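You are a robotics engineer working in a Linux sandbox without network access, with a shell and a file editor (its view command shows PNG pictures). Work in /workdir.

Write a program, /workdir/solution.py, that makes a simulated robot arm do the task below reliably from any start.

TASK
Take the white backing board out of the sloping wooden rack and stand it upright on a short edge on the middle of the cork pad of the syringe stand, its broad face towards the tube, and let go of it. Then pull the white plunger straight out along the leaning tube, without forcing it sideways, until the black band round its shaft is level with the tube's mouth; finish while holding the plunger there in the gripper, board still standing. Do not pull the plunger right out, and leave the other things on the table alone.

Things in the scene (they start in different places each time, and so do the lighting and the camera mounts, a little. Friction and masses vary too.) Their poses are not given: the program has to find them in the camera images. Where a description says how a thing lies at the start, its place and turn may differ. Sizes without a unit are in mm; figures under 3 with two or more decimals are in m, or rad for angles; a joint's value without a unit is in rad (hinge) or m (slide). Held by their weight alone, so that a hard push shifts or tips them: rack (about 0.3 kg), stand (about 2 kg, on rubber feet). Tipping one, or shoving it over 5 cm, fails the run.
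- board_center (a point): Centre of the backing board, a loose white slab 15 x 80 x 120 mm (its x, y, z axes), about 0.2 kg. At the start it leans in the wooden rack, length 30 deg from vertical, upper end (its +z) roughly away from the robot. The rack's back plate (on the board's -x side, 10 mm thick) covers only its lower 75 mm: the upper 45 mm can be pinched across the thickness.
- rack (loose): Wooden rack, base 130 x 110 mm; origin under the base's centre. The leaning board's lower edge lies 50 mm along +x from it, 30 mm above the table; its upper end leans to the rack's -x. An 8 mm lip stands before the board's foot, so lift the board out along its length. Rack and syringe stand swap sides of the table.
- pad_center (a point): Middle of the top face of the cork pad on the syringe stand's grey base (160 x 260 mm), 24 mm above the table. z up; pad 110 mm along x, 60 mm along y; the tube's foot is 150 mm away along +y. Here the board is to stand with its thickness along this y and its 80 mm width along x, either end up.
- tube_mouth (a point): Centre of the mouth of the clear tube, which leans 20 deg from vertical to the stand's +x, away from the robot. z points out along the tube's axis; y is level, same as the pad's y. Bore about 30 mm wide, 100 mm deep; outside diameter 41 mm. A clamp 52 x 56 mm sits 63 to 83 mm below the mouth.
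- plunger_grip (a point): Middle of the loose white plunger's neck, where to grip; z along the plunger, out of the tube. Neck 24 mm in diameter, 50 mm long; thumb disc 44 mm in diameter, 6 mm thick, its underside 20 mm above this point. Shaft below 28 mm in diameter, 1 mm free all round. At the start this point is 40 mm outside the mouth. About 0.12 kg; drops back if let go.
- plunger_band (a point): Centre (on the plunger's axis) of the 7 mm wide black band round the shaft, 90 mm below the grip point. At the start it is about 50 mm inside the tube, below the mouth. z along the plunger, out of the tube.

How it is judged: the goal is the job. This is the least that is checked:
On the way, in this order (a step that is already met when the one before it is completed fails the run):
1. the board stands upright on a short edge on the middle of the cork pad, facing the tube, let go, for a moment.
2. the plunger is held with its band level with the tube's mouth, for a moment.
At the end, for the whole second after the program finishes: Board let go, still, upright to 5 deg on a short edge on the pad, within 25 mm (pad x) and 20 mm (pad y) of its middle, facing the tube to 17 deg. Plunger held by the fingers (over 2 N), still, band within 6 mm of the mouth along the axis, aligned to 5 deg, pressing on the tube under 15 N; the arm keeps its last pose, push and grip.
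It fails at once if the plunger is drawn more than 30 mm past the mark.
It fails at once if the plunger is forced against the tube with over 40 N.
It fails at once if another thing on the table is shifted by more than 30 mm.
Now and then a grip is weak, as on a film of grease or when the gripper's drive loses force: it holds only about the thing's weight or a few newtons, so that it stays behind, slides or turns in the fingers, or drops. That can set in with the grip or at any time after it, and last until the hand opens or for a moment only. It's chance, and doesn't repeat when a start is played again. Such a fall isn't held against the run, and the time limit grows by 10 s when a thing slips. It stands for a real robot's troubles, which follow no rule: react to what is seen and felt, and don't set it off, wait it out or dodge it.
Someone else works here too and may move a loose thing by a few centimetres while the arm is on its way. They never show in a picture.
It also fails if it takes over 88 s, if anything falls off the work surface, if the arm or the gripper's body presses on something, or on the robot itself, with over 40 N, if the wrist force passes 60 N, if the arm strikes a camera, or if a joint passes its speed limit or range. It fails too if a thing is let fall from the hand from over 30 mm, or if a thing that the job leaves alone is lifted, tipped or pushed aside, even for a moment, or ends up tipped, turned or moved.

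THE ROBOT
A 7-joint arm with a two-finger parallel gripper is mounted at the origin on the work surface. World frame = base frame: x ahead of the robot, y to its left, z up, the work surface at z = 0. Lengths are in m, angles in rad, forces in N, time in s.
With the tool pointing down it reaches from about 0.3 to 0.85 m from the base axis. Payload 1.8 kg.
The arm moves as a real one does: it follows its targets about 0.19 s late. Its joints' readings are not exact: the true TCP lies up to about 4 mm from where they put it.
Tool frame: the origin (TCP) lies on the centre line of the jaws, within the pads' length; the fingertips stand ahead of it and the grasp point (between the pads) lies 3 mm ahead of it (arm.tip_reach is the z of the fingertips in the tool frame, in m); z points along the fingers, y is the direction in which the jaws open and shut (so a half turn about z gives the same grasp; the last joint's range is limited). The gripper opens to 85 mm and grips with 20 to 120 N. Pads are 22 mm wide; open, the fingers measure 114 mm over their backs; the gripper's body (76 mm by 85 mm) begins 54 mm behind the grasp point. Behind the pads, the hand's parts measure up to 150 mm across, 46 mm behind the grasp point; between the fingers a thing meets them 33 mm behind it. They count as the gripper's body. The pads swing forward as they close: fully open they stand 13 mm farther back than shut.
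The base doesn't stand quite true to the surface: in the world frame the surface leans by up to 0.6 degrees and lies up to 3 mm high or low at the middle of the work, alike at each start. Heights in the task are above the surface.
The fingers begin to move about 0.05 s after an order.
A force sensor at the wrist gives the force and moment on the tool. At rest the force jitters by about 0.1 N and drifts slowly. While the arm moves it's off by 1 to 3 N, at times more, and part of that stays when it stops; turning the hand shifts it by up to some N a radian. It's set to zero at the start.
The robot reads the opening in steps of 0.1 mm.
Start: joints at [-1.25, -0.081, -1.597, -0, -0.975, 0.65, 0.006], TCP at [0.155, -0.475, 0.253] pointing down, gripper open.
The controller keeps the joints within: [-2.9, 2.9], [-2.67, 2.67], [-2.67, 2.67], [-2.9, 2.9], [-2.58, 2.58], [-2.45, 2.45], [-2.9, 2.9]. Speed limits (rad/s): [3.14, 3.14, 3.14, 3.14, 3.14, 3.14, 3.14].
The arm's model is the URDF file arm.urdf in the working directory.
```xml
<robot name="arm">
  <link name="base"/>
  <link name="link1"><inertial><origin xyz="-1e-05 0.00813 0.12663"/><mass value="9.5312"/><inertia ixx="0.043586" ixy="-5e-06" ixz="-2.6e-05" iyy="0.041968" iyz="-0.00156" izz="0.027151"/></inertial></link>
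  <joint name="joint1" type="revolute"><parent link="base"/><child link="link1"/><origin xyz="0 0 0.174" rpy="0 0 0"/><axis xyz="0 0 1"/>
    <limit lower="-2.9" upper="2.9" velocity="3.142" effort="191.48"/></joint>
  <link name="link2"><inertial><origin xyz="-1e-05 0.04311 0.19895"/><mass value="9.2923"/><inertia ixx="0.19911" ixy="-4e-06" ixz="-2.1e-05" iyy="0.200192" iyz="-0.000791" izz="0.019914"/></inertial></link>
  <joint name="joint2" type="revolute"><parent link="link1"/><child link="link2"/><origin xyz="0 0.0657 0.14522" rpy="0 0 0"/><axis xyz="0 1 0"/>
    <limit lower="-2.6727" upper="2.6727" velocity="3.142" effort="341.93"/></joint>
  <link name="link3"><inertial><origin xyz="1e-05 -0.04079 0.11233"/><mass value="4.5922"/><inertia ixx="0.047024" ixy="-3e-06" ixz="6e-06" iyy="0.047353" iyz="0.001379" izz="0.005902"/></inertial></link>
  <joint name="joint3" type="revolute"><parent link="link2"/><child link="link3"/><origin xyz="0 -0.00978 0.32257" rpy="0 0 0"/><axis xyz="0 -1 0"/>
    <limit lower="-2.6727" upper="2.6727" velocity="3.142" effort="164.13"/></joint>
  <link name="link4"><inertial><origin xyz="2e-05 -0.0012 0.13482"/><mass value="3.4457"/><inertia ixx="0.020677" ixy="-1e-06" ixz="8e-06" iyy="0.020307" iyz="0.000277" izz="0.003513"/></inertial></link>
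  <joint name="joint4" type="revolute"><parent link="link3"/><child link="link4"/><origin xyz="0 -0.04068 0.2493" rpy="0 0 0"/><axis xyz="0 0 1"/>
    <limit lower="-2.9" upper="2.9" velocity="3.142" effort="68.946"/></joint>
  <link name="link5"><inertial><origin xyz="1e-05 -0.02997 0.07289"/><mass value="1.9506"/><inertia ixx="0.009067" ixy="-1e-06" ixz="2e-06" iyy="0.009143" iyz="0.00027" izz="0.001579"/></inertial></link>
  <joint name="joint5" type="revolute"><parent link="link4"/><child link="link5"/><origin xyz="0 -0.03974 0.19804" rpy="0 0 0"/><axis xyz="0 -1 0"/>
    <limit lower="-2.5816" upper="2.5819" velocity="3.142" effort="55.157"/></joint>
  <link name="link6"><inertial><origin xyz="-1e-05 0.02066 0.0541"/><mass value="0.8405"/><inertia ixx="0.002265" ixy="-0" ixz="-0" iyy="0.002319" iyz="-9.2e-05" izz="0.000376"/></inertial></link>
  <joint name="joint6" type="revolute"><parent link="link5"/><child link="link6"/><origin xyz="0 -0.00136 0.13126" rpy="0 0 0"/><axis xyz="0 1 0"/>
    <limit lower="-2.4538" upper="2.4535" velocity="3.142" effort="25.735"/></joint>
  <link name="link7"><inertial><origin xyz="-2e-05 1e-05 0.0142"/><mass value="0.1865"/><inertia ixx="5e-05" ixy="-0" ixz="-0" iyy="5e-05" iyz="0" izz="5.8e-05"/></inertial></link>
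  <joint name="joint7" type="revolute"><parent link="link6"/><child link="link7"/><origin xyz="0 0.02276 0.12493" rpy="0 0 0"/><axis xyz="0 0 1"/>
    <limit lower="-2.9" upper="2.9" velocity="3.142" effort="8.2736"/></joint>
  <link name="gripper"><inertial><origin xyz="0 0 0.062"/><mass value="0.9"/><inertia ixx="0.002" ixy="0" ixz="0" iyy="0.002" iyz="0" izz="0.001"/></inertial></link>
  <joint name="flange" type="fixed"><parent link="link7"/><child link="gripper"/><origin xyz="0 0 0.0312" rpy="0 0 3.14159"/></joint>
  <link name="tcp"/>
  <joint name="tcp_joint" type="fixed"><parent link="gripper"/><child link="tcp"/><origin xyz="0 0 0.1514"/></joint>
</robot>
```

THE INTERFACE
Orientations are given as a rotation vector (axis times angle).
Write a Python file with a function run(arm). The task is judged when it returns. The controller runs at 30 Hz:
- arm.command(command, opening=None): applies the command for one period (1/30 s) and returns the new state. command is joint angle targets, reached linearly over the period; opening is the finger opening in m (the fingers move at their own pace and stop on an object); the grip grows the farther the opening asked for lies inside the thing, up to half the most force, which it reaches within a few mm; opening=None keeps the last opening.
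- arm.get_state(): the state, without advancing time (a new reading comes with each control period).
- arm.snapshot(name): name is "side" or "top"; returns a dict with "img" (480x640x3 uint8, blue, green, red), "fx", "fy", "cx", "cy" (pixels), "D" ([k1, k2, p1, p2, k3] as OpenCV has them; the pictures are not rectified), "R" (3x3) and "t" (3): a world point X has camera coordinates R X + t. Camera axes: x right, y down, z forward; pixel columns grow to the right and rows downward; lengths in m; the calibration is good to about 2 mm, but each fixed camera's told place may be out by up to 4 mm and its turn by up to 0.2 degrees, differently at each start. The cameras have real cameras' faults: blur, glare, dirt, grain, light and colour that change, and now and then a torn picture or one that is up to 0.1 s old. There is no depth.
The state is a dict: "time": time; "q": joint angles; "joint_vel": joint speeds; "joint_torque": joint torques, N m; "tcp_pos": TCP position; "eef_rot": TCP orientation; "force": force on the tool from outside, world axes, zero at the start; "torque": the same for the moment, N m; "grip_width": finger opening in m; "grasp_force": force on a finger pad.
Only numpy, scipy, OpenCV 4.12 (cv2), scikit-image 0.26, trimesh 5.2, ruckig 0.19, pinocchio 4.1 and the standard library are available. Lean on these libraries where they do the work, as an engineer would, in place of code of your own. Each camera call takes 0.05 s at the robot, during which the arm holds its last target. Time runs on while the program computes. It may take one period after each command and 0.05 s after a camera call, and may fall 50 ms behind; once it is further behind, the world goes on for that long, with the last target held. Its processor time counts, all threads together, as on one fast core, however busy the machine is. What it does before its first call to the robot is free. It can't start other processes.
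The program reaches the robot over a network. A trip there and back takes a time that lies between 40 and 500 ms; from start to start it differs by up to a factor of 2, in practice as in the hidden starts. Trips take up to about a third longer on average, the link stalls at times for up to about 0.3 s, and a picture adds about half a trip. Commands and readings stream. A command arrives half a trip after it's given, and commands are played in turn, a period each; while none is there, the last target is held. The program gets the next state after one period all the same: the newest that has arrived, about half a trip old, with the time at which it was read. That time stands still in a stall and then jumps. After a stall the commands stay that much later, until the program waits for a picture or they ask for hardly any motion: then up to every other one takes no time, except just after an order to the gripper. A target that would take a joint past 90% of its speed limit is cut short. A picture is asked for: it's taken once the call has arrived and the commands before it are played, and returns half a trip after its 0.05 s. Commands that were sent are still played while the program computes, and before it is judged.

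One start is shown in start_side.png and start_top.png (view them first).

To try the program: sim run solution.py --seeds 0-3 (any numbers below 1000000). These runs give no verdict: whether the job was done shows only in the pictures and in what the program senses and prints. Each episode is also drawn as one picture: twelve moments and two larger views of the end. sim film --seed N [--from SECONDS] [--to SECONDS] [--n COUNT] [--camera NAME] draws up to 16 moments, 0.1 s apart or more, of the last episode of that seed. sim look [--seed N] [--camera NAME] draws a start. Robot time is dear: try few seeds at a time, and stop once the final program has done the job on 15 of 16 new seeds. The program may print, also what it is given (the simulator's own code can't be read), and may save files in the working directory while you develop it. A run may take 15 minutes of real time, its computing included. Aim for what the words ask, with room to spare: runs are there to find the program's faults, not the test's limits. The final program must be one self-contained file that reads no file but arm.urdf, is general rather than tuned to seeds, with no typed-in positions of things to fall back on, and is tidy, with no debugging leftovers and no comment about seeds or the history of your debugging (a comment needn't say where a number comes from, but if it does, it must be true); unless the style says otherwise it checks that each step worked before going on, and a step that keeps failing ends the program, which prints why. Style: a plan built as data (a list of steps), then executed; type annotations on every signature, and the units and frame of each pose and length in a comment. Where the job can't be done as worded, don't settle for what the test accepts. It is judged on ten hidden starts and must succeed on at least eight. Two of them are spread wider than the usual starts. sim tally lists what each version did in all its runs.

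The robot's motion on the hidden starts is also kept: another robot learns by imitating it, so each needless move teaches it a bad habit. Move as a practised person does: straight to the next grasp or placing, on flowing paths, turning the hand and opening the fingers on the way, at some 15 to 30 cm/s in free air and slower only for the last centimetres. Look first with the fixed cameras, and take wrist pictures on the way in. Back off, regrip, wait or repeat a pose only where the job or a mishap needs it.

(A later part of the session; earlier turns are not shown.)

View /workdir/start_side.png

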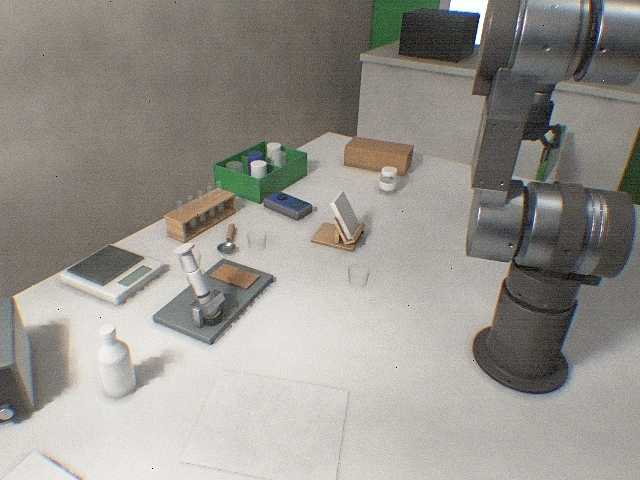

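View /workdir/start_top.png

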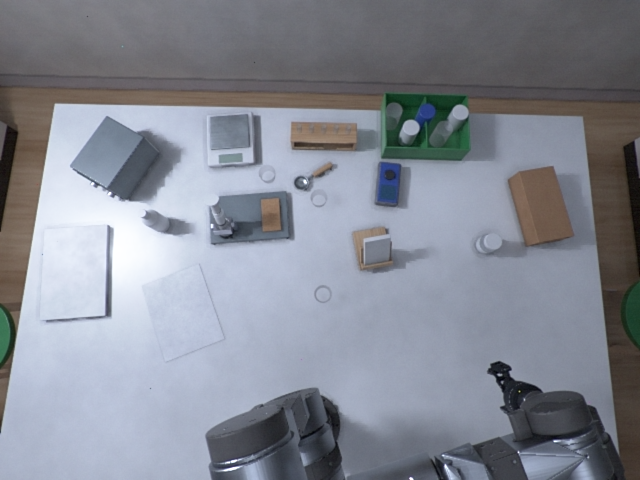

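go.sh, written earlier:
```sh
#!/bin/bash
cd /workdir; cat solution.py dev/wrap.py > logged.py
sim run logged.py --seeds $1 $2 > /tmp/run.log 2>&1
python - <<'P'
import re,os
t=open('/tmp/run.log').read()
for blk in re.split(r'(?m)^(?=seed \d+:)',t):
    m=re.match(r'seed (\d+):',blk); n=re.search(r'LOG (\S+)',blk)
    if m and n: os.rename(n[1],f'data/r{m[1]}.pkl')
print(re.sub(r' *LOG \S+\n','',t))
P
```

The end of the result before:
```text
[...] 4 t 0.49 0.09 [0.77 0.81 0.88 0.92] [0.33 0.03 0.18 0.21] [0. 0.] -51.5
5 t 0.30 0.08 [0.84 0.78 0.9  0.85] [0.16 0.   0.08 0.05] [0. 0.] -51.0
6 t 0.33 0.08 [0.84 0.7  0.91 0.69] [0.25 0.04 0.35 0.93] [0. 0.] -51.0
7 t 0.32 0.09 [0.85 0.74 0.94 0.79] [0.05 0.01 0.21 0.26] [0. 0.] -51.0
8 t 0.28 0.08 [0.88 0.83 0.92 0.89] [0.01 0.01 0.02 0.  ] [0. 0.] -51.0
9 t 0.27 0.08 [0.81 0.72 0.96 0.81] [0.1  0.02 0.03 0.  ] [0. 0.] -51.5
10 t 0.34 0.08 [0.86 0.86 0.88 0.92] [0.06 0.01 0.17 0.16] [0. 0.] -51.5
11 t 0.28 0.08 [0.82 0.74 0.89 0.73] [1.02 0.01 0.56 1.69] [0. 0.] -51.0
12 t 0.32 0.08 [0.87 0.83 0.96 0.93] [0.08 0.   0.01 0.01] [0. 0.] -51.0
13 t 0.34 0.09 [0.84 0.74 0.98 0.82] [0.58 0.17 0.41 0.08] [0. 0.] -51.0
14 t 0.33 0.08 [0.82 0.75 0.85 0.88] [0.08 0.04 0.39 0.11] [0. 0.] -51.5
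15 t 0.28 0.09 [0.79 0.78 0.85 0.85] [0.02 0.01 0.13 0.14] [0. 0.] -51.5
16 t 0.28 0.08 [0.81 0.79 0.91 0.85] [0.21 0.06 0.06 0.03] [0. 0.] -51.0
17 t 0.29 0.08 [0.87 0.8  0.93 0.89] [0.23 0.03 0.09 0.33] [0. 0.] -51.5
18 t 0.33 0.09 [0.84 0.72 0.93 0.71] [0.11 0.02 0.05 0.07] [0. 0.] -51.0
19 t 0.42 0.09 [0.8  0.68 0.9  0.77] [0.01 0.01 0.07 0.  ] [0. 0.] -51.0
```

```bash
cd /workdir; time dev/go.sh 0-1 --film
```

```text
seed 0: ran (7.96 s, 0.28 s of it while the program computed)
  peaks (forces smoothed over 0.04 s; joint_speed as a share of its limit): {'wrist_N': 4.93, 'joint_speed': 0.49}
  printed:
    survey 0.7162999510765076 0.7551386952400208 [ 0.63222528  0.10099472 -0.00129962] [ 0.45795046 -0.27433306 -0.00110651]
    rack support 0.80 [0. 0.] 3.0667
    carry_board the hand ran into something
seed 1: ran (19.06 s, 0.33 s of it while the program computed)
  peaks (forces smoothed over 0.04 s; joint_speed as a share of its limit): {'wrist_N': 11.42, 'joint_speed': 0.47}
  printed:
    survey 0.8267502188682556 0.8352258205413818 [ 0.51105964 -0.36904103 -0.00189831] [ 0.63479019  0.10709712 -0.00110992]
    rack support 0.87 [0. 0.] 4.4333
    stand support 0.86 [0. 0.] 9.45
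    inhand 0.8153159618377686 [-0.0002 -0.0017  0.0058] [-0.008 -0.    -0.   ]
    touch -0.007400000000000006 [ 1.62133724e-04 -8.44257549e-05 -2.84552261e-03] 11.475
    stand support 0.85 [0. 0.] 13.6
    band rest -0.05149999999999999
    standing 0.8163679838180542 [-0.      0.0006 -0.    ] [-0.     0.    -0.031]
    neck 0.023046 [-0.      0.0001 -0.0001] [ 0.60775191 -3.69106073  1.54526738] 15.825
    band -0.0019999999999999463 [ 2.25568764 -3.37485697 -3.5530248 ] 17.7083
seed 0 drawn, picture: /workdir/pics/film_23_0.png
seed 1 drawn, picture: /workdir/pics/film_23_1.png
2 run


real	0m24.711s
user	0m0.049s
sys	0m0.019s
```

View /workdir/pics/film_23_1.png

```bash
cd /workdir; cat > dev/plot.py <<'E'
import sys,pickle,numpy as np,cv2
def plot(seed):
    log,shots=pickle.load(open(f'data/r{seed}.pkl','rb'))
    t=np.array([l[2]['time'] for l in log]);g=lambda k:np.array([l[2][k] for l in log])
    P=g('tcp_pos');v=np.r_[0,0,0,np.linalg.norm(P[3:]-P[:-3],axis=1)/np.maximum(t[3:]-t[:-3],.05)]
    W=950;H=130;rows=[]
    for name,Y in (('force',g('force')),('torque',g('torque')),('width/graspF',np.c_[g('grip_width')*1000,g('grasp_force')]),('speed/z',np.c_[v,P[:,2]])):
        im=np.full((H,W,3),255,np.uint8);lo,hi=min(Y.min(),0),Y.max()
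        for s in range(int(t[-1])+1):
            x=int(s/t[-1]*(W-1));cv2.line(im,(x,0),(x,H),(225,)*3);cv2.putText(im,str(s),(x,H-2),0,.3,(0,0,0))
        y=lambda a:H-5-(a-lo)/(hi-lo)*(H-10)
        cv2.line(im,(0,int(y(0))),(W,int(y(0))),(170,)*3)
        for k,c in zip(range(Y.shape[1]),((0,0,255),(0,160,0),(255,0,0))): cv2.polylines(im,[np.c_[t/t[-1]*(W-1),y(Y[:,k])].astype(np.int32)],False,c)
        cv2.putText(im,f'{seed} {name} {lo:.2f}..{hi:.2f}',(5,12),0,.45,(0,0,0));rows.append(im)
    return cv2.vconcat(rows)
T=[plot(s) for s in sys.argv[1:]]
if len(T)%2:T.append(T[0]*0)
cv2.imwrite('/tmp/p.png',cv2.vconcat([cv2.hconcat(T[i:i+2]) for i in range(0,len(T),2)]))
E
cat > dev/shots.py <<'E'
import sys,pickle,numpy as np,cv2
R=[];N=5
for seed in sys.argv[1:]:
    log,shots=pickle.load(open(f'data/r{seed}.pkl','rb'));T=[]
    for n,s,st,i in shots[2:]:
        c=s['R']@(st['tcp_pos']-[0,0,.06])+s['t'];x,y=int(c[0]/c[2]*s['fx']+s['cx']),int(c[1]/c[2]*s['fy']+s['cy'])
        im=cv2.copyMakeBorder(s['img'],200,200,200,200,0)[y+115:y+285,x+115:x+285];im=cv2.resize(im,(390,390),interpolation=cv2.INTER_CUBIC)
        cv2.putText(im,f"{seed} {st['time']:.1f}",(5,16),0,.55,(0,0,255),2);T.append(im)
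    while len(T)%N:T.append(T[0]*0)
    R+=[cv2.hconcat(T[i:i+N]) for i in range(0,len(T),N)]
cv2.imwrite('/tmp/s.png',cv2.vconcat(R))
E
python dev/plot.py 0 1; python dev/shots.py 0 1
```

View /tmp/p.png

View /tmp/s.png

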